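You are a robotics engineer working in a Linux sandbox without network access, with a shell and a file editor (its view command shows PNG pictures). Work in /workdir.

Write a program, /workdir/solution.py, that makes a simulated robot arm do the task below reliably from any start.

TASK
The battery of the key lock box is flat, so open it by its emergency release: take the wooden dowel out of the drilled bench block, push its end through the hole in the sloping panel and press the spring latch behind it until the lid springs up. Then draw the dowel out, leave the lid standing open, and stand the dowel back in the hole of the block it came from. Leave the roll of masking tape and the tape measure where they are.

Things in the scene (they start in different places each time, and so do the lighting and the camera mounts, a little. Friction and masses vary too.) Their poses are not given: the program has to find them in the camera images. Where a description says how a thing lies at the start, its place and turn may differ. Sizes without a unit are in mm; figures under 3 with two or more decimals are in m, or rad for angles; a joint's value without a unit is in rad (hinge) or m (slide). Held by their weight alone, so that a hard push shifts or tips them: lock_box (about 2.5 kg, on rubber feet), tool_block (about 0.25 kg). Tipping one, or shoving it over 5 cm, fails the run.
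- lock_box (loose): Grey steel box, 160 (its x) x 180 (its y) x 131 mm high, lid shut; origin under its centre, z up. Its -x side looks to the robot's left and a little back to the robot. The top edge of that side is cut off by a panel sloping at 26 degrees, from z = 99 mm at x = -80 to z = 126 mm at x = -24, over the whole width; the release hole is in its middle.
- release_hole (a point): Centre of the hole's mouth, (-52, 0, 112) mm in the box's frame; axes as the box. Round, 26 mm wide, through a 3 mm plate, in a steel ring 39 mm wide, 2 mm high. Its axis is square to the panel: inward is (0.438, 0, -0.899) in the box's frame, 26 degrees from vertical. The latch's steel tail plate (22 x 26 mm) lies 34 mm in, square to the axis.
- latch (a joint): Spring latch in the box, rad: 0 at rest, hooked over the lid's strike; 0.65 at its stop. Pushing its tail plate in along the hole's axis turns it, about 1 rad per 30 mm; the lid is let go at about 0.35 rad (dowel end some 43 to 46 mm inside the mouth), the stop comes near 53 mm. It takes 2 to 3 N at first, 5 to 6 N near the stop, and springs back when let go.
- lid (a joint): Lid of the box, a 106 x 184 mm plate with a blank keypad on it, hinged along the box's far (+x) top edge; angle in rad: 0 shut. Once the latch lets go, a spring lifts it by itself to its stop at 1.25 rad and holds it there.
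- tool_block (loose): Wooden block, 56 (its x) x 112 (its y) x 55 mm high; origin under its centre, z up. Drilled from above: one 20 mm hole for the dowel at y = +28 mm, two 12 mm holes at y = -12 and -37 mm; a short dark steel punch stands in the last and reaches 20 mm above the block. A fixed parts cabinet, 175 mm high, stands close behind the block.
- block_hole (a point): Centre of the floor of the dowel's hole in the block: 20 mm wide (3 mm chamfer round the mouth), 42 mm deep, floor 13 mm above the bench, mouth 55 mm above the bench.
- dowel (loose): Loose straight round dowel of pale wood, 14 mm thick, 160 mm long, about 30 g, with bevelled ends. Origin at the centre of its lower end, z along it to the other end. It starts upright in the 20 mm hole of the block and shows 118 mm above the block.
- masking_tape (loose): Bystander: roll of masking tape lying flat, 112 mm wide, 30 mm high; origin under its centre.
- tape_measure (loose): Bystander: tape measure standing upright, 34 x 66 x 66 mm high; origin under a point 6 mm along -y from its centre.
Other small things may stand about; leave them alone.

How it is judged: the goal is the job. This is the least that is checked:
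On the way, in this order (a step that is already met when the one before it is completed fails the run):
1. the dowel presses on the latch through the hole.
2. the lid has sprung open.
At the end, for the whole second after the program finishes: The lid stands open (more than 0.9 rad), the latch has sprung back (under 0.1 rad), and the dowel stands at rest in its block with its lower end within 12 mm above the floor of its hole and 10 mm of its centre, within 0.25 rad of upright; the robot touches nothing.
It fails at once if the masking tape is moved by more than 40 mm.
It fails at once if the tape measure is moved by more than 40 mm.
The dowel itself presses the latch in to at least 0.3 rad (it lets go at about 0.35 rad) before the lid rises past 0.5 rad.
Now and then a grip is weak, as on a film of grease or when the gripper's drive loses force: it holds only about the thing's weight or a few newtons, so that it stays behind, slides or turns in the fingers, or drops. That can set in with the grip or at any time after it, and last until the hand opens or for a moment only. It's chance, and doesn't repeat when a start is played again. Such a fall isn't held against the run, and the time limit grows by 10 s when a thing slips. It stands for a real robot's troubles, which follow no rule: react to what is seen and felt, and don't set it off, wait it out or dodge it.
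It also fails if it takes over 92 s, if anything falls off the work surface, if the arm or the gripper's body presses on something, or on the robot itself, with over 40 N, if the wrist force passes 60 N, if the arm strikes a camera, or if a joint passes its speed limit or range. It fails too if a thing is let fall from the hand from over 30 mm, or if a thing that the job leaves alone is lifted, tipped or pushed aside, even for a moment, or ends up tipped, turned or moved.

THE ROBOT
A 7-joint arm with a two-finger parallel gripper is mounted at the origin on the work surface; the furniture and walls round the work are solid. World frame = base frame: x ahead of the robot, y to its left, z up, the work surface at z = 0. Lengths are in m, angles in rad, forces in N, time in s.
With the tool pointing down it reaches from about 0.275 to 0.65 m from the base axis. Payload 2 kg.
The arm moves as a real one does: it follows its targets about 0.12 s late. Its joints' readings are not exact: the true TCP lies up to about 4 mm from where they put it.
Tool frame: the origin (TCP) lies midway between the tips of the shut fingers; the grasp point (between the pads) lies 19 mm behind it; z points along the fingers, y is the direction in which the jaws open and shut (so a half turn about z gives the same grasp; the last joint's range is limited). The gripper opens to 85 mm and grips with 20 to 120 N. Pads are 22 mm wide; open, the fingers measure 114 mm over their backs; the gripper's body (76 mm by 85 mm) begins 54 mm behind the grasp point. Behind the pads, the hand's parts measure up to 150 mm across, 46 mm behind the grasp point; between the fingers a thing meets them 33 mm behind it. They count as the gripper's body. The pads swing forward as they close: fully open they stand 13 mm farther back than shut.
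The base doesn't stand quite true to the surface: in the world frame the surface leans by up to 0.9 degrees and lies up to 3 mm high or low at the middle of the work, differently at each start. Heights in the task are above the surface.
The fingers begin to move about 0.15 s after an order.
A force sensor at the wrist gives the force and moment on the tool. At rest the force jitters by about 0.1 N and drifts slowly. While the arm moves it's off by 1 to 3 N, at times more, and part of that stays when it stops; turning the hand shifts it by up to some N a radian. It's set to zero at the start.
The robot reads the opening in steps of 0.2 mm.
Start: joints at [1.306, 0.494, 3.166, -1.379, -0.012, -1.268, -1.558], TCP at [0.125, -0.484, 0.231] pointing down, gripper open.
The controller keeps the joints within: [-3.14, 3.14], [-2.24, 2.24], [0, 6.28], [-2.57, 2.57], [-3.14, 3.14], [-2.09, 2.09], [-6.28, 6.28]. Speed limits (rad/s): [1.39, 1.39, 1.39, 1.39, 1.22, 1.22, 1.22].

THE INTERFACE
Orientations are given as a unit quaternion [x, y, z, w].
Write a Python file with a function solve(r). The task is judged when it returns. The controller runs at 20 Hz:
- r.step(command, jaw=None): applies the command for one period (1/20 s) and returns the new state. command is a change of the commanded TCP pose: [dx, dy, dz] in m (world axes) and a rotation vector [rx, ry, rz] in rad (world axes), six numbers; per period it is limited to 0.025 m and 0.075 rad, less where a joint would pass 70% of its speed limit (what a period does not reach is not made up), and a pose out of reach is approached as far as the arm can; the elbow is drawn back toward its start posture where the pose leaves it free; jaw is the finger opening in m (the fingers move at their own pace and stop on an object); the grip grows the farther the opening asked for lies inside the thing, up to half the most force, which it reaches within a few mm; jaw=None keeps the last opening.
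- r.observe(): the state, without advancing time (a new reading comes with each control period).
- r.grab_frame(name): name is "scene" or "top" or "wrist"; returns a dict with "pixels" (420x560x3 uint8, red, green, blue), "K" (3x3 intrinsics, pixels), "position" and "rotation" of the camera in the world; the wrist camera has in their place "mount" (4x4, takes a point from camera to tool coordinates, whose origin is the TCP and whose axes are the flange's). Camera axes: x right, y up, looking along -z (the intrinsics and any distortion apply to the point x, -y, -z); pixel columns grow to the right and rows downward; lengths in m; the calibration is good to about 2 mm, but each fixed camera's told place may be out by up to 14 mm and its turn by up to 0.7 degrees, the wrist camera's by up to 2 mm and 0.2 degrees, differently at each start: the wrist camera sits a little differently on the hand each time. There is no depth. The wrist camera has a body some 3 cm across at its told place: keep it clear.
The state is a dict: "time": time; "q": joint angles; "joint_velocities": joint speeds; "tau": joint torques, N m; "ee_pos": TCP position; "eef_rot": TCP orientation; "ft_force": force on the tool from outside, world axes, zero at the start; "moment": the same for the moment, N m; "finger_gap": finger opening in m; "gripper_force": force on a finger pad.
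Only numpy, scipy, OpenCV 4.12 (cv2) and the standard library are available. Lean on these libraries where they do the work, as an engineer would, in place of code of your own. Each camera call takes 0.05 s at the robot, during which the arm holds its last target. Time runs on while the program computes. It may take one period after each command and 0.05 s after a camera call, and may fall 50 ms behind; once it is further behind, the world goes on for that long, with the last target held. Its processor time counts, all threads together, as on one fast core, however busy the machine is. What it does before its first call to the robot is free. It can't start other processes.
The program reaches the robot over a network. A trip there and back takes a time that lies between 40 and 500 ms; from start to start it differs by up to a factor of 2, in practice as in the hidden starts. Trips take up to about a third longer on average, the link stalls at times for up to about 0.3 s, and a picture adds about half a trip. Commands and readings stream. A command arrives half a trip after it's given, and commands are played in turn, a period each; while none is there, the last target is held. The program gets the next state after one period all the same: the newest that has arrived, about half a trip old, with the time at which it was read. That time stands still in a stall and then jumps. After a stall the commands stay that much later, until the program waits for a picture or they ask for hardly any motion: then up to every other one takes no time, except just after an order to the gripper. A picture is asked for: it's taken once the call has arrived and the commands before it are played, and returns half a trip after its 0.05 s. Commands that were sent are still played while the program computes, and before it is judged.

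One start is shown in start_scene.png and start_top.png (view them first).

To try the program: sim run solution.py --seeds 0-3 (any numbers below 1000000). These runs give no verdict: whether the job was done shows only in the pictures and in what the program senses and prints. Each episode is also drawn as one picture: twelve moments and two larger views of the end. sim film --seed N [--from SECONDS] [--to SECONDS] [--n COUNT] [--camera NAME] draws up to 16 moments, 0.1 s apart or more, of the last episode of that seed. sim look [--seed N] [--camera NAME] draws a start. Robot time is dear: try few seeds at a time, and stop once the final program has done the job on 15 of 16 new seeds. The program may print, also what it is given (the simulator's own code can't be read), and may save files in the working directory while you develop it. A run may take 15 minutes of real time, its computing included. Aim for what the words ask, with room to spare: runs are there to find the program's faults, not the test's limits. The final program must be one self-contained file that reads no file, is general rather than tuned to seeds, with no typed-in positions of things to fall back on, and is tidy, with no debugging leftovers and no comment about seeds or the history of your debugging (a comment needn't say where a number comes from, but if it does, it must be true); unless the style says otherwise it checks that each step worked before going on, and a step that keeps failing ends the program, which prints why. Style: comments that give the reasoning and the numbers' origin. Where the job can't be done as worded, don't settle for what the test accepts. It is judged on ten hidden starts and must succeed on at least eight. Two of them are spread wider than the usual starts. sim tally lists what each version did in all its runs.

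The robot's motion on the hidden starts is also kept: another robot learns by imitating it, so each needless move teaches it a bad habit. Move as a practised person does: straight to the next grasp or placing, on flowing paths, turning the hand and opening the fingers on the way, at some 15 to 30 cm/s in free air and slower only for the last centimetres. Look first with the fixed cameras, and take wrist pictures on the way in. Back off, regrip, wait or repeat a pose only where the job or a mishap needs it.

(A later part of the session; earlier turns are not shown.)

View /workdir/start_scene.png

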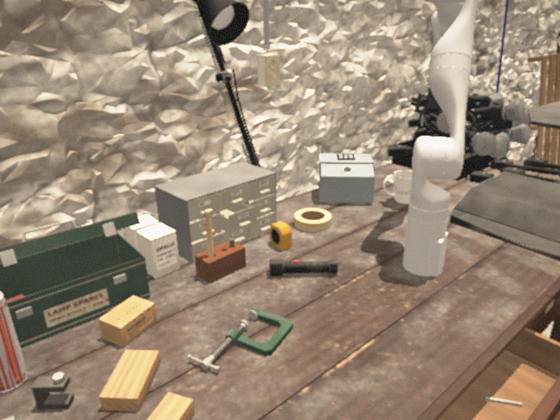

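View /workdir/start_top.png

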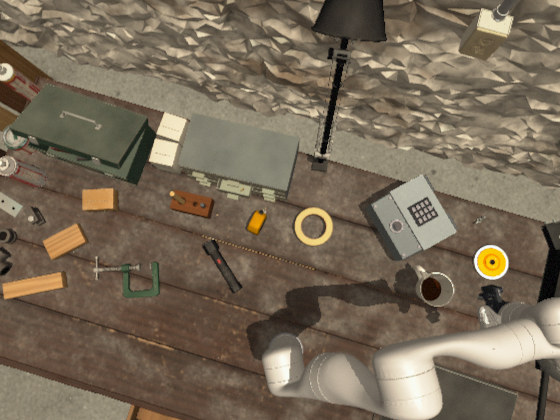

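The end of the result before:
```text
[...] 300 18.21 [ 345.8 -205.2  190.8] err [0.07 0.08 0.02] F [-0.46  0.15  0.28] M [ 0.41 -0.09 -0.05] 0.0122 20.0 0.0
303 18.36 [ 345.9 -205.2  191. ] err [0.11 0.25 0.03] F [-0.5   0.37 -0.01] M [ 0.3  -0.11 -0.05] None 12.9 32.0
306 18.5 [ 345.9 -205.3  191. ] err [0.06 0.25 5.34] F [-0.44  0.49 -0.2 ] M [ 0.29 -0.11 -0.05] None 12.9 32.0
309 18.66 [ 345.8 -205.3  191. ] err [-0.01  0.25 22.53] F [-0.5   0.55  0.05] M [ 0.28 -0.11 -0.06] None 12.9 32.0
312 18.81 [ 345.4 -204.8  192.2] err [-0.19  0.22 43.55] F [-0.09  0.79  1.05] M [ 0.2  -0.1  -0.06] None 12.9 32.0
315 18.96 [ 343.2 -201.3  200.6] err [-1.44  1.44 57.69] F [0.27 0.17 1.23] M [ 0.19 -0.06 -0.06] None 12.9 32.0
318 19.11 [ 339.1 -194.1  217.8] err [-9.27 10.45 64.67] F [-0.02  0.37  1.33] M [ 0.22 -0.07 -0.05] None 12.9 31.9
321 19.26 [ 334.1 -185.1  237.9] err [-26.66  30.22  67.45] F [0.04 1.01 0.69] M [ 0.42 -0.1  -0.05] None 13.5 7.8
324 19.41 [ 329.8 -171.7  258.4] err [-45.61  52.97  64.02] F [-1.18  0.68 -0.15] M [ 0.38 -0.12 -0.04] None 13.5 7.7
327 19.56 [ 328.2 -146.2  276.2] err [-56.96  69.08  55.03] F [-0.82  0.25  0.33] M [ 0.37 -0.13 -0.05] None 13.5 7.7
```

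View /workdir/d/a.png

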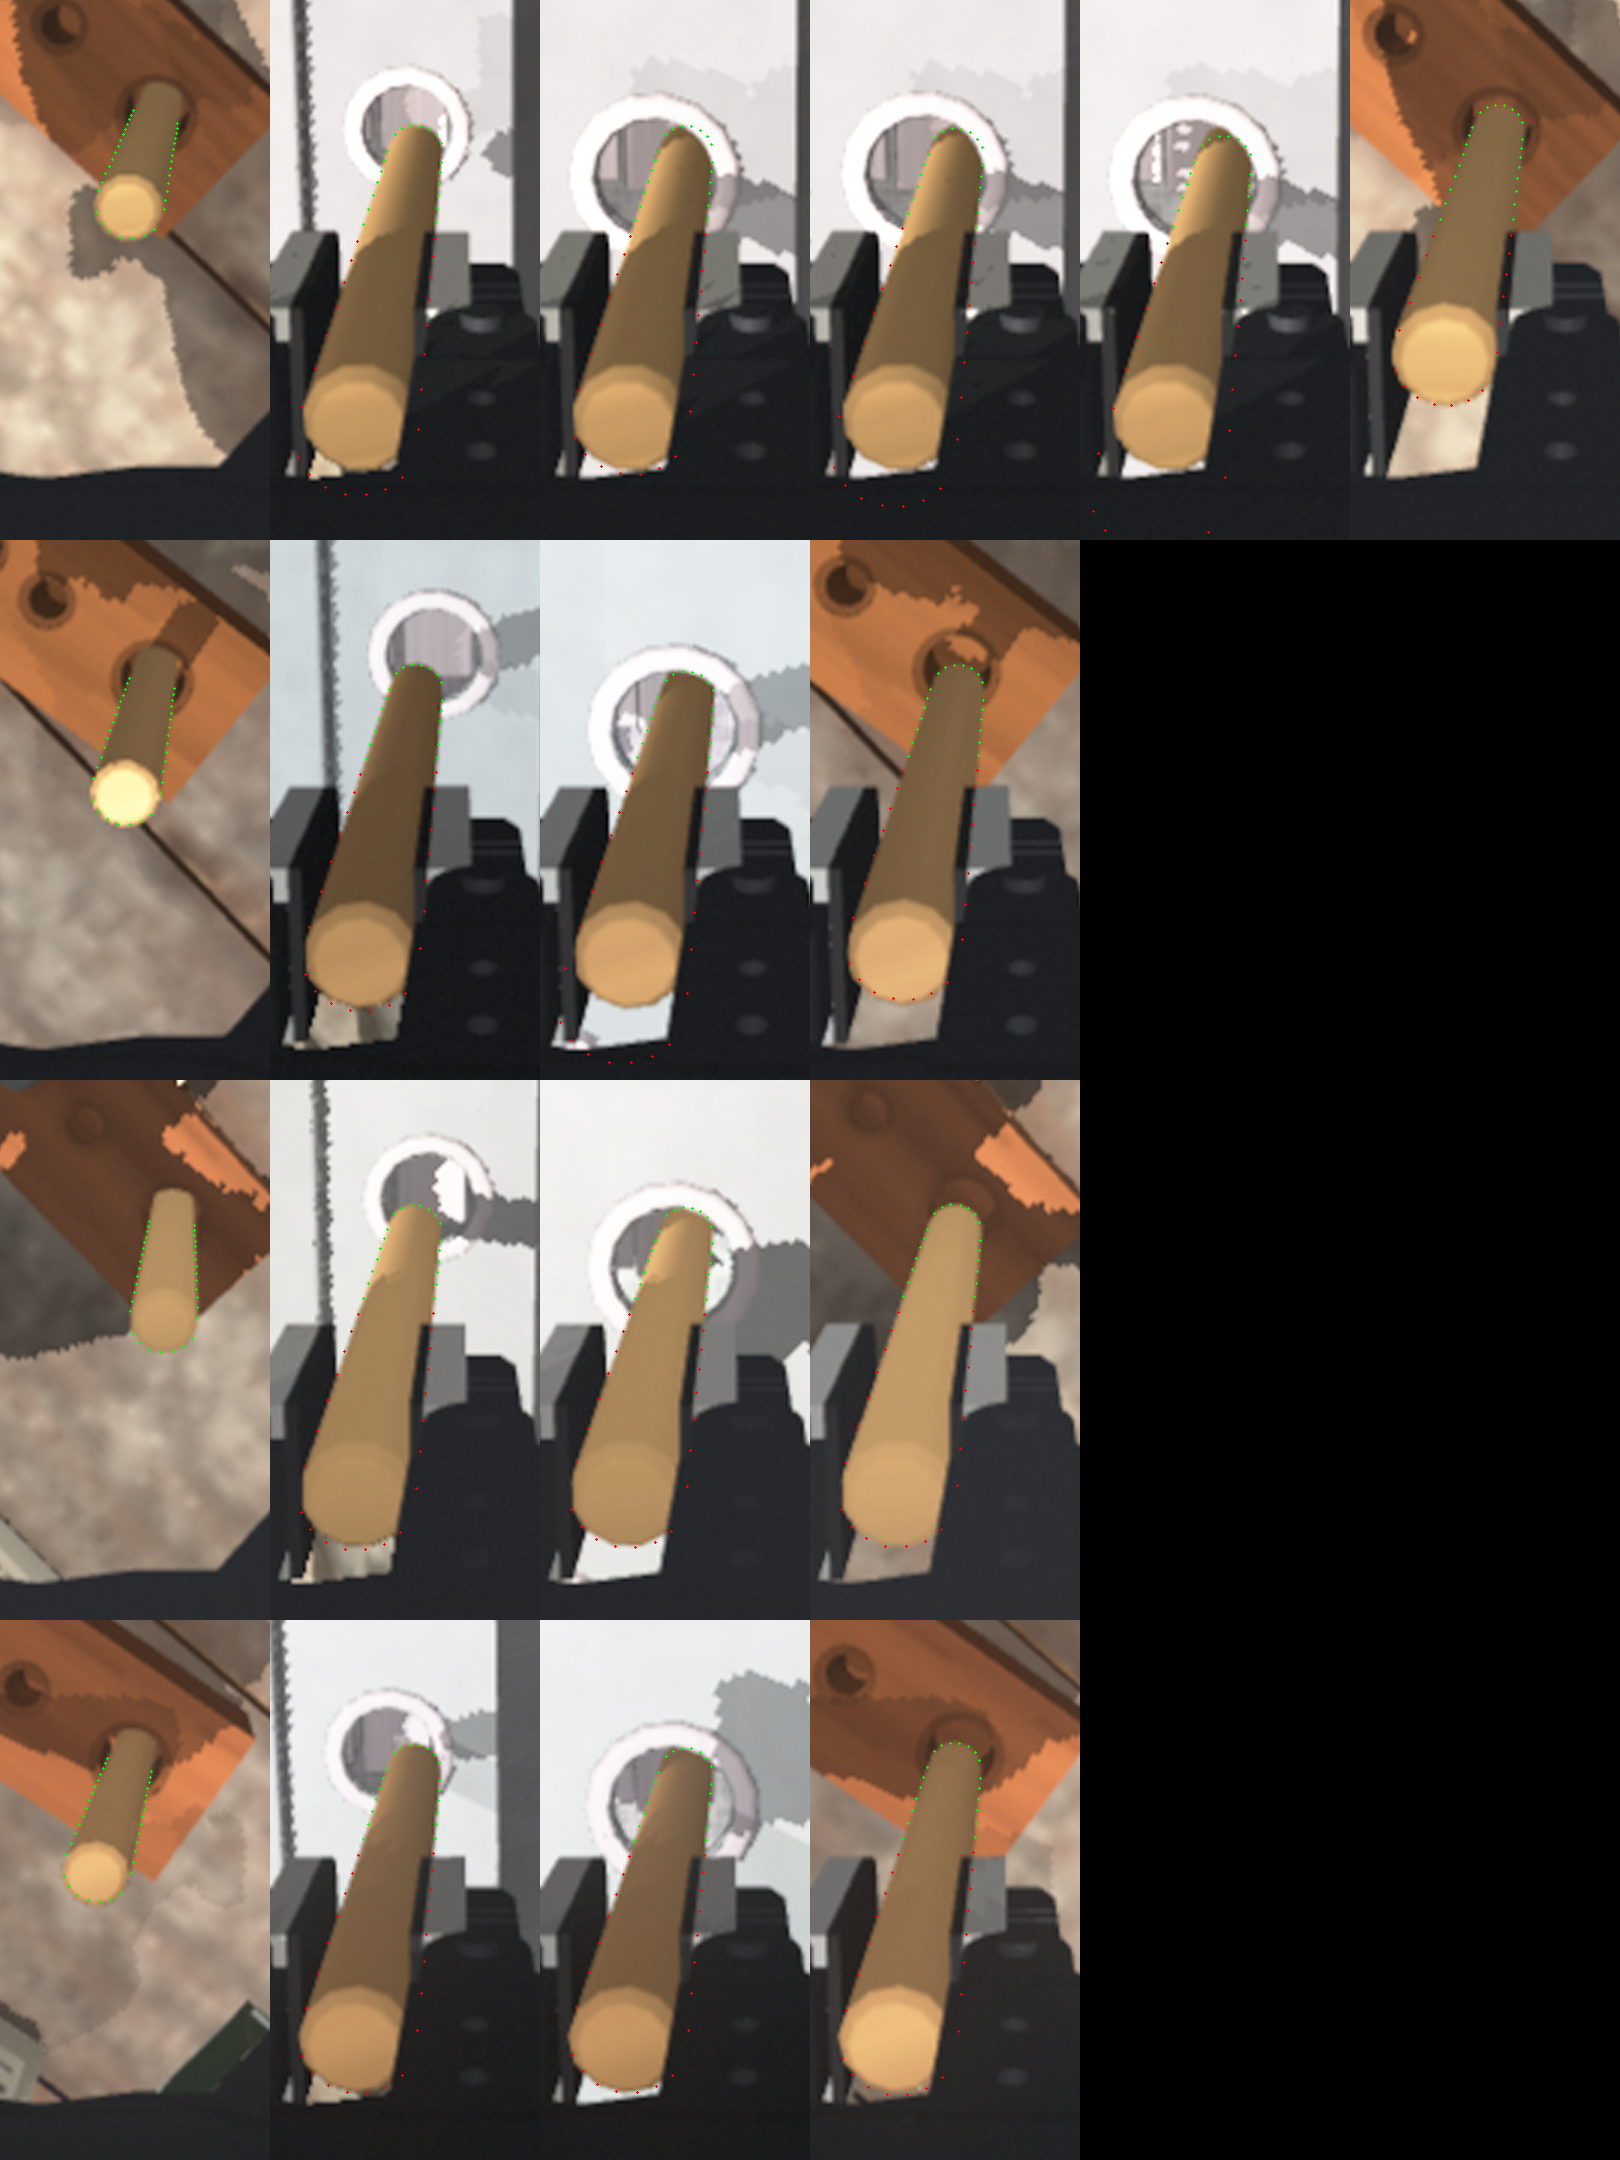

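```bash
cd /workdir; cat > ed.py <<'E'
s=open('solution.py').read()
def rep(a,b):
    global s
    assert s.count(a)==1,(s.count(a),a)
    s=s.replace(a,b)
def between(a,b,new):
    global s
    i=s.index(a);j=s.index(b,i);s=s[:i]+new+s[j:]
def save(): open('solution.py','w').write(s)
E
python3 - <<'E'
from ed import *
between('    def contrast(ends, band):','    def true_length','''    def steps_across(ends, band):
        """The step in likeness at each outline point; NaN where it is hidden."""
        steps = []
        for view in views:
            inner, outer = (outline(view, ends, shown(ends), g)[..., 0, :] for g in (-band, band))
            step = view.sample(view.wood, view.project(inner)) - view.sample(view.wood, view.project(outer))
            steps.append(np.where(view.sees((inner + outer) / 2, held), step, np.nan))
        return np.concatenate(steps, axis=1)

''')
rep('''        merit = contrast(guesses, band) - 0.004 * np.sum(prior(guesses) ** 2, axis=-1)
''','''        # A hidden point counts for less than a clear step, and for more than a missing one.
        merit = np.nan_to_num(steps_across(guesses, band), nan=0.15).mean(axis=1)
        merit -= 0.004 * np.sum(prior(guesses) ** 2, axis=-1)
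''')
rep('''        steps = rng.normal(0, spread, (20, *guesses.shape))
        guesses = np.concatenate([guesses, true_length(guesses + steps)''','''        moves = rng.normal(0, spread, (20, *guesses.shape))
        guesses = np.concatenate([guesses, true_length(guesses + moves)''')
rep('''    return float(contrast(ends[None], 0.0015)[0]), ends''','''    steps = steps_across(ends[None], 0.0015)
    return float(np.nansum(steps) / max(np.isfinite(steps).sum(), 0.6 * steps.size)), ends''')
rep('''    # only 2 or 3 mm. A smaller slide is taken back, along the tip's line of sight.''','''    # some 3 mm. A slide that this may explain is taken back, along the tip's line of sight.''')
rep('abs(slid) < 0.003 and','abs(slid) < 0.0045 and')
rep('contrast < 0.6:','contrast < 0.5:')
rep('np.arange(-0.016, 0.036, step)]','np.arange(reach - 0.034, reach + 0.016, step) * -1]') if 0 else None
rep('''for slid in np.arange(-0.016, 0.036, step)]''','''for slid in np.arange(-0.022, 0.032, step)]''')
rep("GRIP_LENGTH = 0.038  # of dowel in the fingers: the pads' whole length, 14 mm short of the palm","GRIP_LENGTH = 0.032  # of dowel in the fingers: most of the pads, with its top still in view")
rep("LOOK_BACK = 0.092  # the hand looks from this far behind a grasp: 54 mm above the dowel's top","LOOK_BACK = 0.085  # the hand looks from this far behind a grasp: 53 mm above the dowel's top")
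rep('morph(things, cv2.MORPH_OPEN, 3)','morph(things, cv2.MORPH_OPEN, 5)')
between('        leg, depth = self.aim','        if self.slipped and reached','''        leg = self.aim(mouth, inward, turn)
        legs = [leg(-0.012, 0.08), leg(LATCH_DEPTH - 0.003, HOLE_SPEED), leg(PRESS_DEPTH, TOUCH_SPEED)]
        for _ in range(6):  # enough for a dowel that slides 20 mm, up to the palm
            try:
                arm.follow(legs)
            except Bump as bump:
                print(f"Pressing stopped early: {bump}.")
            view = arm.look()
            # The keypad goes up with the lid.
            self.lid_open = edge_score(view, KEYPAD_EDGES, self.box) < 0.4 * keypad
            self.check_grip(view)
            reached = (view.from_tool(self.held[1]) - mouth) @ inward
            if self.lid_open or reached < 0.015:  # done, or held up outside the hole
                break
            # A shut lid means less than 46 mm, so 6 mm more cannot reach the stop.
            legs = [(arm.pos + np.clip(PRESS_DEPTH - reached, 0.003, 0.006) * inward, arm.rot, TOUCH_SPEED)]
''')
rep("ends[0] + (0.030 - 0.011 * (approach @ axis) ** 4) * axis","ends[0] + (0.030 - 0.017 * (approach @ axis) ** 8) * axis")
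rep("The pads take it 19 mm from its end","The pads take it 13 mm from its end")
save()
E
python3 t6.py 5 4 3 2
```

```text
run 5 0.6659981318882533 [ -1.1  -2.  160.    0.2   0.4  -0. ] mount [ -56.4  -14.  -154.4]
  0.93 [ -0.   -1.6 -38.    0.1  -1.1 122. ]
  0.84 [ -0.   -1.7 -38.    0.9  -1.  122. ]
  0.86 [  0.   -1.7 -38.    0.9  -1.2 122. ]
  0.85 [  0.   -1.7 -38.    1.4  -0.9 122. ]
  0.70 [ -0.   -0.4 -19.5  -2.4  -1.  140.4]
run 4 0.5931550707135882 [  0.3  -0.7 160.    0.    0.2  -0. ] mount [ -56.4  -14.  -154.4]
  0.90 [ -0.1  -1.7 -38.   -0.1  -1.3 122. ]
  0.88 [ -0.5  -1.8 -38.    1.7  -1.5 122. ]
  0.70 [ -0.5  -2.  -37.9  -0.   -1.6 122.1]
run 3 0.6304119655064174 [ -2.7  -1.3 160.    0.6  -0.1  -0. ] mount [ -56.4  -14.  -154.4]
  0.89 [ -0.3  -1.2 -38.    0.1  -0.8 122. ]
  0.88 [ -0.6  -1.3 -37.9   0.8  -1.3 122.1]
  0.67 [ -0.7  -1.2 -37.9  -0.1  -0.7 122.1]
run 2 0.7390245165143694 [ -0.8  -0.  160.    0.3  -0.   -0. ] mount [ -56.4  -14.  -154.4]
  0.65 [  0.1  -1.3 -38.   -0.   -0.7 122. ]
  0.60 [  0.3  -1.4 -38.    1.   -1.  122. ]
  0.76 [  0.2  -1.2 -38.   -0.5  -0.8 122. ]
```

```bash
cd /workdir; cat > t7.py <<'E'
from solution import *
import pickle,time
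np.set_printoptions(precision=2,suppress=True)
D=pickle.load(open('d/run3.pkl','rb'));F=D['frames'];V=[View(f['f'],f['after']) for f in F]
class R:
    def observe(s): return F[0]['after']
J=Job(R());J.first_view=V[0];J.box,J.block=J.rough=survey(V[0]);J.arm.state=D['log'][140][2];J.arm.adopt_reading();print(J.arm.pos)
cl=Clutter(V[0],*J.rough);rng=np.random.default_rng(1);im=cv2.resize(V[0].image[...,::-1].astype('u1'),None,fx=3,fy=3)
for k in range(14):
    J.seat='bench';c=np.r_[rng.uniform(.2,.38),rng.uniform(-.15,.3),.007];a=rng.uniform(0,6.28);d=np.r_[np.cos(a),np.sin(a),0]*.08
    ends=np.array([c-d,c+d])
    if k>11: J.seat='box';m,i=J.release_hole();ends=through(m,[i,unit(i+[0,0,.5])][k-12][None],.036)[0]
    t=time.time();e,ang=J.plan_pick(ends);t=time.time()-t
    pos,rot,held=J.grasp_on(e,J.approach_to(e,ang),-1)
    c1,q=J.risk(J.route([],pos-.085*rot.apply(UP),rot,UP)[3::4]+[(pos,rot,0)],cl)
    c2,legs=J.best_way_to_block(held,J.way_out_from(e,pos,rot),cl,q)
    print(k,'%.2fs'%t,ang,'cost %.1f %.1f'%(c1,c2),'held',held.ravel()*1e3,'q',q,J.arm.joint_path(legs,q)[-1],legs[-1][1].apply(UP))
    P=lambda p:tuple((V[0].project(p)*3).astype(int))
    cv2.line(im,P(e[0]),P(e[1]),(0,255,255),5);cv2.line(im,P(pos),P(pos-.1*rot.apply(UP)),(255,0,0),2);cv2.putText(im,str(k),P(e[1]),0,.8,(0,0,255),2)
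cv2.imwrite('d/a.png',im[350:1150,300:1500])
E
python3 t7.py
```

View /workdir/d/a.png

```text
[0.37 0.26 0.25]
0 0.27s 55 cost 8.2 2.8 held [  24.41   -0.    -14.88 -106.65   -0.     76.89] q [-0.7   1.17  2.88 -1.03  0.25 -1.59 -1.63] [ 0.62  0.92  1.87 -2.01 -0.1  -0.37 -0.22] [ 0.    0.82 -0.57]
1 0.24s 70 cost 8.4 6.2 held [  28.19    0.    -11.05 -122.16   -0.     43.68] q [ 0.18  0.87  3.11 -1.58 -0.1  -1.03 -1.83] [-1.22  0.94  3.01 -1.37  1.04 -1.75 -4.04] [ 0.66 -0.66 -0.34]
2 0.19s 55 cost 13.1 6.5 held [  24.41   -0.    -14.88 -106.65    0.     76.89] q [-0.11  1.05  3.01 -1.3   0.17 -1.42 -1.56] [ 0.61  0.89  1.9  -2.01 -0.21 -0.38 -0.12] [ 0.    0.82 -0.57]
3 0.20s 45 cost 7.8 2.2 held [ 20.46   0.   -15.83 -92.68   0.    97.31] q [-0.36  1.06  2.92 -1.46 -0.02 -1.39 -1.87] [-1.14  0.69  3.07 -1.41  0.75 -1.47 -3.8 ] [ 0.5  -0.5  -0.71]
4 0.20s 70 cost 0.7 3.2 held [  28.19   -0.    -11.04 -122.16   -0.     43.68] q [-0.73  0.79  2.67 -1.96  0.77 -0.89 -1.41] [-1.29  0.93  3.14 -1.37  0.97 -1.68 -4.  ] [ 0.66 -0.66 -0.34]
5 0.19s 55 cost 8.7 2.5 held [  24.41    0.    -14.88 -106.65    0.     76.89] q [ 0.42  0.95  3.19 -1.55 -0.13 -1.25 -1.64] [ 0.59  0.85  1.96 -2.01 -0.37 -0.4   0.03] [ 0.    0.82 -0.57]
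6 0.19s 55 cost 1.0 2.2 held [  24.41    0.    -14.88 -106.65    0.     76.89] q [-0.49  0.78  2.84 -2.29  0.94 -0.83 -1.67] [ 0.59  0.86  1.94 -2.01 -0.33 -0.39 -0.  ] [-0.    0.82 -0.57]
7 0.19s 70 cost 7.9 2.5 held [  28.19   -0.    -11.04 -122.16   -0.     43.68] q [-0.02  0.73  3.   -1.97  0.01 -0.78 -1.84] [-1.23  0.94  3.02 -1.37  1.04 -1.74 -4.04] [ 0.66 -0.66 -0.34]
8 0.20s 70 cost 12.9 7.5 held [  28.19   -0.    -11.04 -122.16   -0.     43.68] q [-0.3   0.96  2.97 -1.36  0.09 -1.17 -1.78] [-1.32  0.93  3.19 -1.37  0.95 -1.66 -3.98] [ 0.66 -0.66 -0.34]
9 0.19s 55 cost 9.5 2.3 held [  24.41   -0.    -14.88 -106.65   -0.     76.89] q [ 0.27  0.91  3.11 -1.66  0.06 -1.18 -1.56] [ 0.59  0.86  1.94 -2.01 -0.32 -0.39 -0.01] [ 0.    0.82 -0.57]
10 0.19s 45 cost 13.0 1.9 held [ 20.46  -0.   -15.83 -92.68  -0.    97.31] q [-0.11  1.    3.   -1.62  0.51 -1.3  -1.38] [ 0.49  0.7   2.   -1.93 -0.17 -0.51 -0.28] [ 0.    0.71 -0.71]
11 0.19s 45 cost 9.7 2.4 held [ 20.46   0.   -15.83 -92.68   0.    97.31] q [-0.9   0.95  2.68 -2.38  1.53 -1.14 -1.77] [ 0.47  0.66  2.06 -1.93 -0.28 -0.52 -0.18] [ 0.    0.71 -0.71]
12 0.12s 15 cost 2.9 1.5 held [  4.43   0.   -35.53 -36.98  -0.   119.01] q [ 0.72  0.24  3.06 -1.94  0.1  -0.78  1.22] [-0.21  0.85  2.19 -1.17  0.44 -1.56  0.52] [-0.26  0.   -0.97]
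13 0.18s 30 cost 2.8 1.5 held [ 12.31   0.   -40.32 -67.69   0.    98.24] q [ 0.6   0.18  3.13 -2.18  0.21 -0.5   1.08] [ 0.04  0.81  2.23 -1.36  0.09 -1.25  0.05] [-0.35  0.35 -0.87]
```

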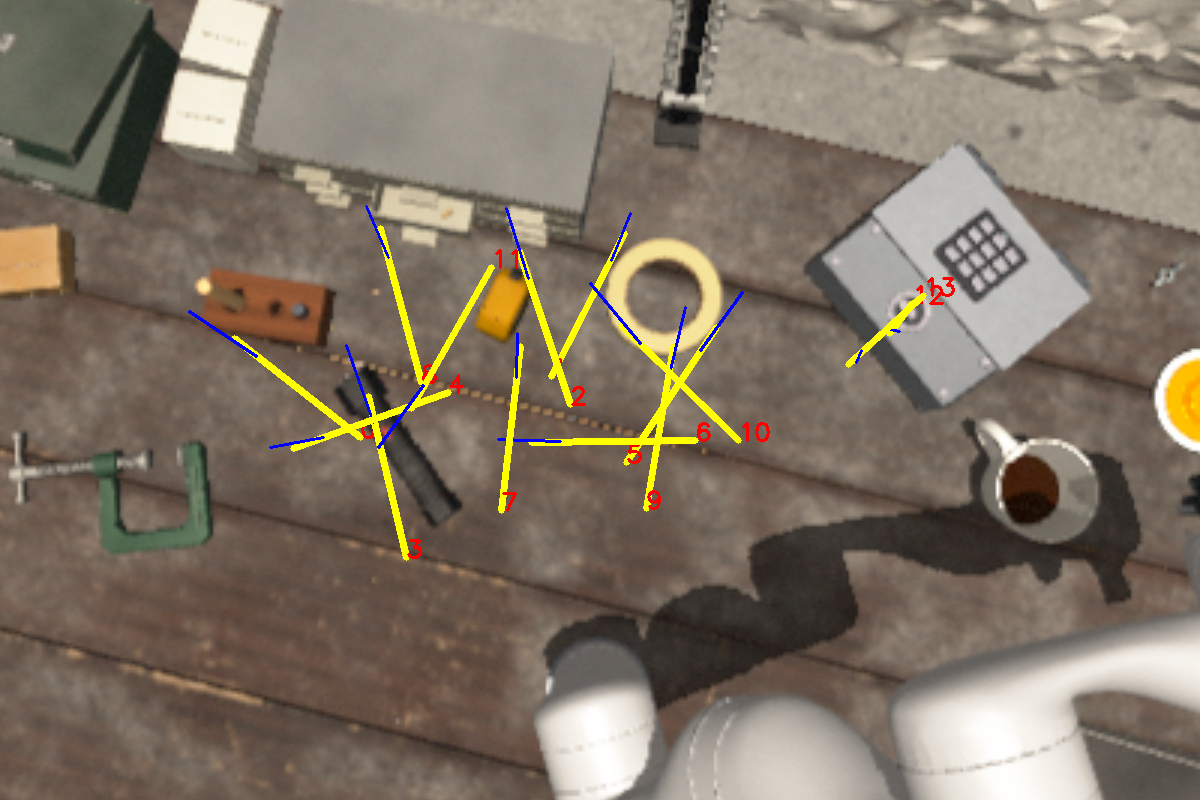

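```bash
cd /workdir; python3 - <<'E'
from ed import *
between('        # Things over 90 mm','    def clearance','''        # Things over 90 mm (33 px) across are taken to be as high as the cabinet, with 25 mm
        # more round them for its drawers. The deep yellow one is the 66 mm tape measure; the
        # other small things lie flat, like the 30 mm roll of tape.
        large = morph(morph(things, cv2.MORPH_OPEN, 33), cv2.MORPH_DILATE, 19)
        deep_yellow = morph(things & (yellow > 0.8), cv2.MORPH_DILATE, 5)
        self.layers = [(height, cv2.distanceTransform(1 - mask, cv2.DIST_L2, 3))
                       for height, mask in ((0.045, things), (0.07, deep_yellow), (0.18, large))]

''')
between('    def grasp_on(','def solve','''    def grasp_on(self, ends, angle, from_top):
        """Hand pose for a stray dowel, and the dowel's ends in that hand.

        The fingers point along the dowel turned downward by `angle`, so that a lean the other
        way stands it up. The wrist camera is on the upper side, where it sees the tip.
        """
        axis = axis_of(ends)
        y = unit(np.cross(axis, -UP))
        approach = Rot.from_rotvec(y * np.radians(angle)).apply(axis)
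        rot = Rot.from_matrix(np.c_[np.cross(y, approach), y, approach])
        # Near the bench the pads' lowest corners stay 2.5 mm above it.
        point = ends[0] + from_top * axis
        corner = PAD_HALF_WIDTH * abs(rot.apply([1, 0, 0])[2])
        room = (point[2] - self.bench_at(point) - 0.0025 - corner) / -approach[2]
        pos = point + min(GRASP_POINT, room) * approach
        return pos, rot, rot.inv().apply(ends - pos)

    @staticmethod
    def way_in_to(pos, rot):
        """Where to look from, then legs that bring the fingers down round the dowel."""
        return pos - LOOK_BACK * rot.apply(UP) + 0.02 * UP, [
            (pos + 0.04 * UP, rot, NEAR_SPEED), (pos + 0.012 * UP, rot, 0.08), (pos, rot, TOUCH_SPEED)]

    def way_out_from(self, ends, pos, rot):
        if self.seat == "box":
            inside = (ends[1] - self.release_hole()[0]) @ axis_of(ends)
            return [(pos - (inside + 0.02) * axis_of(ends), rot, 0.1)]
        return [(pos + 0.02 * UP, rot, 0.08), (pos + max(0.17 - pos[2], 0.05) * UP, rot, NEAR_SPEED)]

    def plan_pick(self, ends):
        """Choose the ends' order, the angle and the place of the grasp that are least risky."""
        clutter, options = Clutter(self.first_view, *self.rough), []
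        in_box = self.seat == "box"
        for order, angle, from_top in product([ends] if in_box else [ends, ends[::-1]],
                                              (0, 15, 30, 45, 55, 70), (0.013, 0.03, 0.055, 0.08)):
            # The hand leans by up to 50 degrees. A grasp nearly along the dowel must take its
            # end, or that meets the palm; one across it must not, or the pads may miss it.
            lean = np.degrees(np.arccos(-axis_of(order)[2])) - angle
            if not -1 < lean < 50 or (from_top < 0.02) != (angle < 30) or (angle == 30 and from_top > 0.03):
                continue
            pos, rot, held = self.grasp_on(order, angle, from_top)
            look, way_in = self.way_in_to(pos, rot)
            cost, q = self.risk(self.route([], look, rot, UP)[3::4] + way_in, clutter)
            # Beyond 45 degrees a long tip, and the block under it, leave the camera's view.
            cost += 1.2 * max(angle - 45, 0) * (DOWEL_LEN - from_top) + 10 * from_top
            options.append((cost, (order, angle, from_top), held, self.way_out_from(order, pos, rot), q))
        if not options:
            raise Lost("the dowel lies where the hand cannot take it")
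        best = sorted(options, key=lambda option: option[0])[:4]
        return min(best, key=lambda o: o[0] + self.best_way_to_block(o[2], o[3], clutter, o[4])[0])[1]

    def pick_up(self):
        arm = self.arm
        first_view, ends = self.sighting
        ends, *grasp = self.plan_pick(ends)
        pos, rot, _ = self.grasp_on(ends, *grasp)
        try:
            arm.follow(self.route([], self.way_in_to(pos, rot)[0], rot, UP), jaw=0.06)
            # Two pictures from different sides give its height; they only agree if it lies still.
            views = [first_view, arm.look()]
            if self.seat == "box":
                contrast, found = dowel_in_box(views, self.box)
            else:
                contrast, found = dowel_on_bench(views, [ends], self.bench_at(ends[0]))
            if contrast < SEEN:
                raise Lost("the dowel is no longer where it was seen")
            ends = found if axis_of(found) @ axis_of(ends) > 0 else found[::-1]
            pos, rot, _ = self.grasp_on(ends, *grasp)
            arm.follow(self.way_in_to(pos, rot)[1], jaw=0.03)
        except Bump as bump:
            raise Lost(bump) from bump
        way_out = self.way_out_from(ends, pos, rot)
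        self.grip(ends)
        self.way_out = way_out


''')
save()
t=open('t7.py').read()
t=t.replace('e,ang=J.plan','e,*ang=J.plan').replace('J.approach_to(e,ang),-1','*ang').replace("'held',held.ravel()*1e3","held[1]*1e3")
open('t7.py','w').write(t)
E
python3 t7.py
cat > inj.py <<'E'
import sys
cond=sys.argv[1]
open('dev.py','w').write(open('solution.py').read()+'''
_S=dict(n=0,jaw=None,gripped=False,pressed=False,done=False)
_run=Job.run
def _r(self):
    _S['job']=self; _run(self)
Job.run=_r
_fd=find_dowel
def find_dowel(*a,**k):
    o=_fd(*a,**k); print('   fd %.1f s'%_S['job'].arm.state['time'],len(a[0]),'held' if k.get('held') else '','%.2f'%o[0],((a[0][0].to_tool(o[1]) if k.get('held') else o[1])*1e3).round().ravel()); return o
_pp=Job.plan_pick
def _p(self,e):
    o=_pp(self,e); print('   plan',self.seat,o[1:]); return o
Job.plan_pick=_p
def _hook(R,c,jaw):
    J=_S['job']; p=J.arm.pos
    if jaw is not None: _S['jaw']=jaw
    if not _S['done'] and J.arm.gripping and ('''+cond+'''):
        _S['done']=True; _S['n']=5; print('   INJECT',J.arm.state['time'],p)
    if _S['n']>0:
        _S['n']-=1
        return c,(0.018 if _S['n'] else _S['jaw'])
    return c,jaw
'''+open('rec.py').read())
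E
python3 inj.py "p[1]<0.05"; sim run dev.py --seeds 7
```

```text
[0.37 0.26 0.25]
0 0.46s [70, 0.08] cost 6.1 1.9 [-75.18   0.    26.58] q [-0.48  0.65  2.85 -2.36 -0.49  0.22 -4.  ] [-1.23  1.02  3.02 -1.37  1.04 -1.7  -4.12] [ 0.66 -0.66 -0.34]
1 0.44s [55, 0.08] cost 9.2 3.3 [-65.53  -0.    48.09] q [ 0.2   0.97  3.11 -1.48 -0.15 -1.28 -1.79] [-1.17  0.86  3.02 -1.43  0.9  -1.51 -4.01] [ 0.58 -0.58 -0.57]
2 0.46s [70, 0.08] cost 12.0 2.9 [-75.18   0.    26.58] q [-0.05  0.79  2.99 -1.8   0.2  -0.91 -1.58] [-1.27  1.02  3.1  -1.38  0.99 -1.65 -4.09] [ 0.66 -0.66 -0.34]
3 0.32s [45, 0.08] cost 6.1 2.2 [-56.57  -0.    61.2 ] q [-0.36  1.    2.9  -1.66 -0.03 -1.25 -1.89] [-1.14  0.76  3.09 -1.46  0.76 -1.37 -3.88] [ 0.5  -0.5  -0.71]
4 0.33s [55, 0.03] cost 0.8 2.2 [-106.49   -0.     76.77] q [-0.88  0.93  2.69 -1.77  0.77 -1.2  -1.48] [ 0.62  0.93  1.85 -2.01 -0.05 -0.37 -0.27] [ 0.    0.82 -0.57]
5 0.33s [45, 0.055] cost 8.3 2.2 [-74.25   0.    78.88] q [ 0.43  1.04  3.19 -1.46 -0.14 -1.42 -1.64] [ 0.46  0.73  2.06 -1.96 -0.2  -0.44 -0.21] [ 0.    0.71 -0.71]
6 0.34s [45, 0.03] cost 0.9 1.9 [-91.92   0.    96.56] q [-0.59  0.91  2.83 -2.18  0.88 -1.02 -1.71] [ 0.5   0.7   2.   -1.93 -0.15 -0.5  -0.29] [ 0.    0.71 -0.71]
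7 0.33s [70, 0.08] cost 2.0 2.6 [-75.18   0.    26.58] q [-0.03  0.69  2.99 -2.13 -0.   -0.67 -1.86] [-1.24  1.02  3.05 -1.38  1.02 -1.68 -4.11] [ 0.66 -0.66 -0.34]
8 0.34s [70, 0.08] cost 10.8 2.7 [-75.18  -0.    26.58] q [-0.29  0.88  2.95 -1.57  0.1  -1.05 -1.81] [-1.32  1.02  3.2  -1.38  0.93 -1.6  -4.05] [ 0.66 -0.66 -0.34]
9 0.35s [70, 0.08] cost 1.1 2.9 [-75.18   0.    26.58] q [ 0.29  0.68  3.11 -2.11  0.07 -0.7  -1.56] [ 1.01 -1.3   1.32 -2.2  -0.39  0.03 -2.66] [ 0.94 -0.   -0.34]
10 0.35s [55, 0.08] cost 6.5 3.1 [-65.53   0.    48.09] q [ 0.01  0.84  3.   -1.92  0.57 -0.99 -1.36] [-1.15  0.86  2.99 -1.43  0.92 -1.52 -4.02] [ 0.58 -0.58 -0.57]
11 0.39s [55, 0.08] cost 4.0 3.9 [-65.53  -0.    48.09] q [-0.59  0.8   2.73 -2.4   1.7  -0.9  -1.53] [-0.78  0.68  2.46 -2.16  1.65 -1.3  -4.19] [ 0.82 -0.   -0.57]
12 0.22s [0, 0.013] cost 2.7 1.5 [  0.  -0. 128.] q [ 0.5   0.12  3.22 -2.19  0.34 -0.43  0.95] [-0.21  0.69  2.21 -1.4   0.55 -1.33  0.4 ] [ 0.  0. -1.]
13 0.30s [30, 0.03] cost 2.8 1.5 [-65.     0.    93.58] q [ 0.61  0.2   3.12 -2.17  0.21 -0.49  1.07] [ 0.04  0.82  2.23 -1.37  0.1  -1.24  0.05] [-0.35  0.35 -0.87]
seed 7: stopped at 13.92 s: the force at the wrist passed 60 N (13.92 s, 0.6 s of it while the program computed)
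  peaks (forces smoothed over 0.04 s; joint_speed as a share of its limit): {'wrist_N': 60.98, 'joint_speed': 0.69}
  printed:
       fd 5.0 s 1  0.76 [370. 414. 179. 373. 416.  19.]
       INJECT 8.7083 [0.34161521 0.04453875 0.30313581]
    9.6 s, open lid: the dowel left the fingers
       fd 11.4 s 1  0.00 [372. 439. 177. 372. 412.  19.]
       fd 11.4 s 1  0.07 [ 423. -177.  173.  339. -280.   83.]
       fd 11.4 s 1  0.54 [ 509. -194.   13.  531.  -36.   13.]
       plan bench (45, 0.03)
    saved run 6
seed 7 drawn, picture: /workdir/pics/film_9_7.png
1 run
```

```bash
cd /workdir; python3 show.py 6; python3 plog.py 6 170 300 3; sim film --seed 7 --from 8.6 --to 13.9 --n 12
```

View /workdir/pics/film_9_7.png

View /workdir/d/a.png

```text
0 top 0 0.0 0.28 [ 0.1251 -0.4841  0.2313] [ 0.1251 -0.4841  0.2313]
1 wrist 84 4.6 5.02 [0.372  0.4076 0.2301] [0.3711 0.4172 0.2259]
2 wrist 204 11.06 11.37 [ 0.3341 -0.1614  0.282 ] [ 0.334  -0.1611  0.2799]
171 9.47 [336.3 -60.7 298.7] err [ 45.51 -64.44 -44.44] F [-1.07 -0.57  1.15] M [ 0.35 -0.07 -0.03] None 12.3 0.0
174 9.62 [ 335.1 -100.6  292.9] err [ 30.49 -41.96 -34.39] F [-0.2  -1.29 -1.2 ] M [ 0.37 -0.08 -0.03] None 12.3 0.0
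177 9.76 [ 334.4 -135.2  284.5] err [ 12.91 -17.78 -14.78] F [-0.66  0.02  1.46] M [ 0.34 -0.11 -0.03] 0.085 12.3 0.0
180 9.92 [ 333.7 -157.5  278.7] err [ 1.37 -4.01  1.03] F [-0.83  0.82  0.87] M [ 0.33 -0.12 -0.04] 0.085 12.3 0.0
183 10.06 [ 333.7 -161.   277.9] err [-0.34 -3.04  6.56] F [-0.24 -0.59  0.08] M [ 0.4  -0.07 -0.04] 0.085 18.1 0.0
186 10.22 [ 333.8 -161.   279.8] err [-0.21 -3.26  7.18] F [-0.43 -1.27  0.18] M [ 0.41 -0.07 -0.04] 0.085 41.7 0.0
189 10.37 [ 333.8 -160.9  283.5] err [-0.18 -2.11  4.76] F [-0.83 -0.93 -0.05] M [ 0.36 -0.07 -0.04] 0.085 63.9 0.0
192 10.52 [ 333.8 -160.9  286.6] err [-0.24 -0.31  0.35] F [-0.53 -0.31 -0.49] M [ 0.3  -0.07 -0.03] 0.085 83.8 0.0
195 10.66 [ 333.7 -161.   288.2] err [-0.32  1.14 -5.45] F [-0.41 -0.84 -0.75] M [ 0.21 -0.08 -0.02] 0.085 84.9 0.0
198 10.82 [ 333.7 -161.1  287.8] err [-0.41  0.96 -7.58] F [-0.54 -0.81 -0.6 ] M [ 0.1  -0.08 -0.02] 0.085 84.9 0.0
201 10.97 [ 334.  -161.2  284.4] err [-0.16  0.44 -4.41] F [0.29 0.   0.58] M [-0.02 -0.07 -0.01] None 84.9 0.0
204 11.93 [ 334. -161.  280.] err [-0.07  0.02  0.24] F [-0.12 -0.02 -0.03] M [-0.05 -0.08 -0.  ] 0.06 84.9 0.0
207 12.11 [ 334.1 -161.   280. ] err [-2.52  0.37  6.47] F [-0.21 -0.13 -0.04] M [-0.04 -0.07 -0.  ] 0.06 84.9 0.0
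210 12.26 [ 334.  -160.9  280.2] err [-14.87   2.22  18.43] F [-0.29 -0.03  0.17] M [-0.05 -0.08 -0.01] 0.06 84.9 0.0
213 12.4 [ 335.  -160.1  283.9] err [-34.22   4.88  17.58] F [-1.02 -0.28  0.63] M [-0.05 -0.12 -0.  ] 0.06 70.5 0.0
216 12.56 [ 342.2 -154.9  294.8] err [-48.7    5.86   1.09] F [-1.76  0.33  0.4 ] M [-0.04 -0.12 -0.  ] 0.06 60.0 0.0
219 12.71 [ 356.6 -144.   300.9] err [-56.58   4.46 -14.23] F [-1.27 -0.91 -0.9 ] M [ 0.02 -0.04 -0.  ] 0.06 60.0 0.0
222 12.85 [ 373.3 -130.8  297.7] err [-62.55   1.71 -22.6 ] F [-0.71 -1.39 -0.03] M [ 0.06  0.02 -0.01] 0.06 60.0 0.0
225 13.0 [ 392.2 -115.7  288. ] err [-66.37  -1.98 -26.63] F [ 0.44 -0.32 -0.16] M [ 0.11  0.12 -0.01] 0.06 60.0 0.0
228 13.14 [ 409.9 -101.8  275.9] err [-72.18  -5.76 -30.06] F [-1.3  -1.36 -0.44] M [ 0.13  0.15 -0.01] 0.06 60.0 0.0
231 13.31 [432.  -84.5 257.7] err [-72.54 -10.25 -30.21] F [-0.33  1.16  0.99] M [ 0.15  0.26 -0.01] 0.06 60.0 0.0
234 13.45 [451.  -69.5 239.7] err [-77.79 -14.71 -33.19] F [0.12 0.69 0.09] M [ 0.15  0.33 -0.01] 0.06 60.0 0.0
237 13.61 [472.2 -52.9 216.9] err [-79.75 -18.41 -36.2 ] F [ 0.68 -0.3   0.81] M [ 0.14  0.43 -0.01] 0.06 60.0 0.0
240 13.76 [492.3 -37.1 191.8] err [-77.97 -18.99 -40.71] F [-0.84  0.77  0.67] M [ 0.11  0.5  -0.01] 0.06 60.0 0.0
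picture: /workdir/pics/part_0_7.png
```

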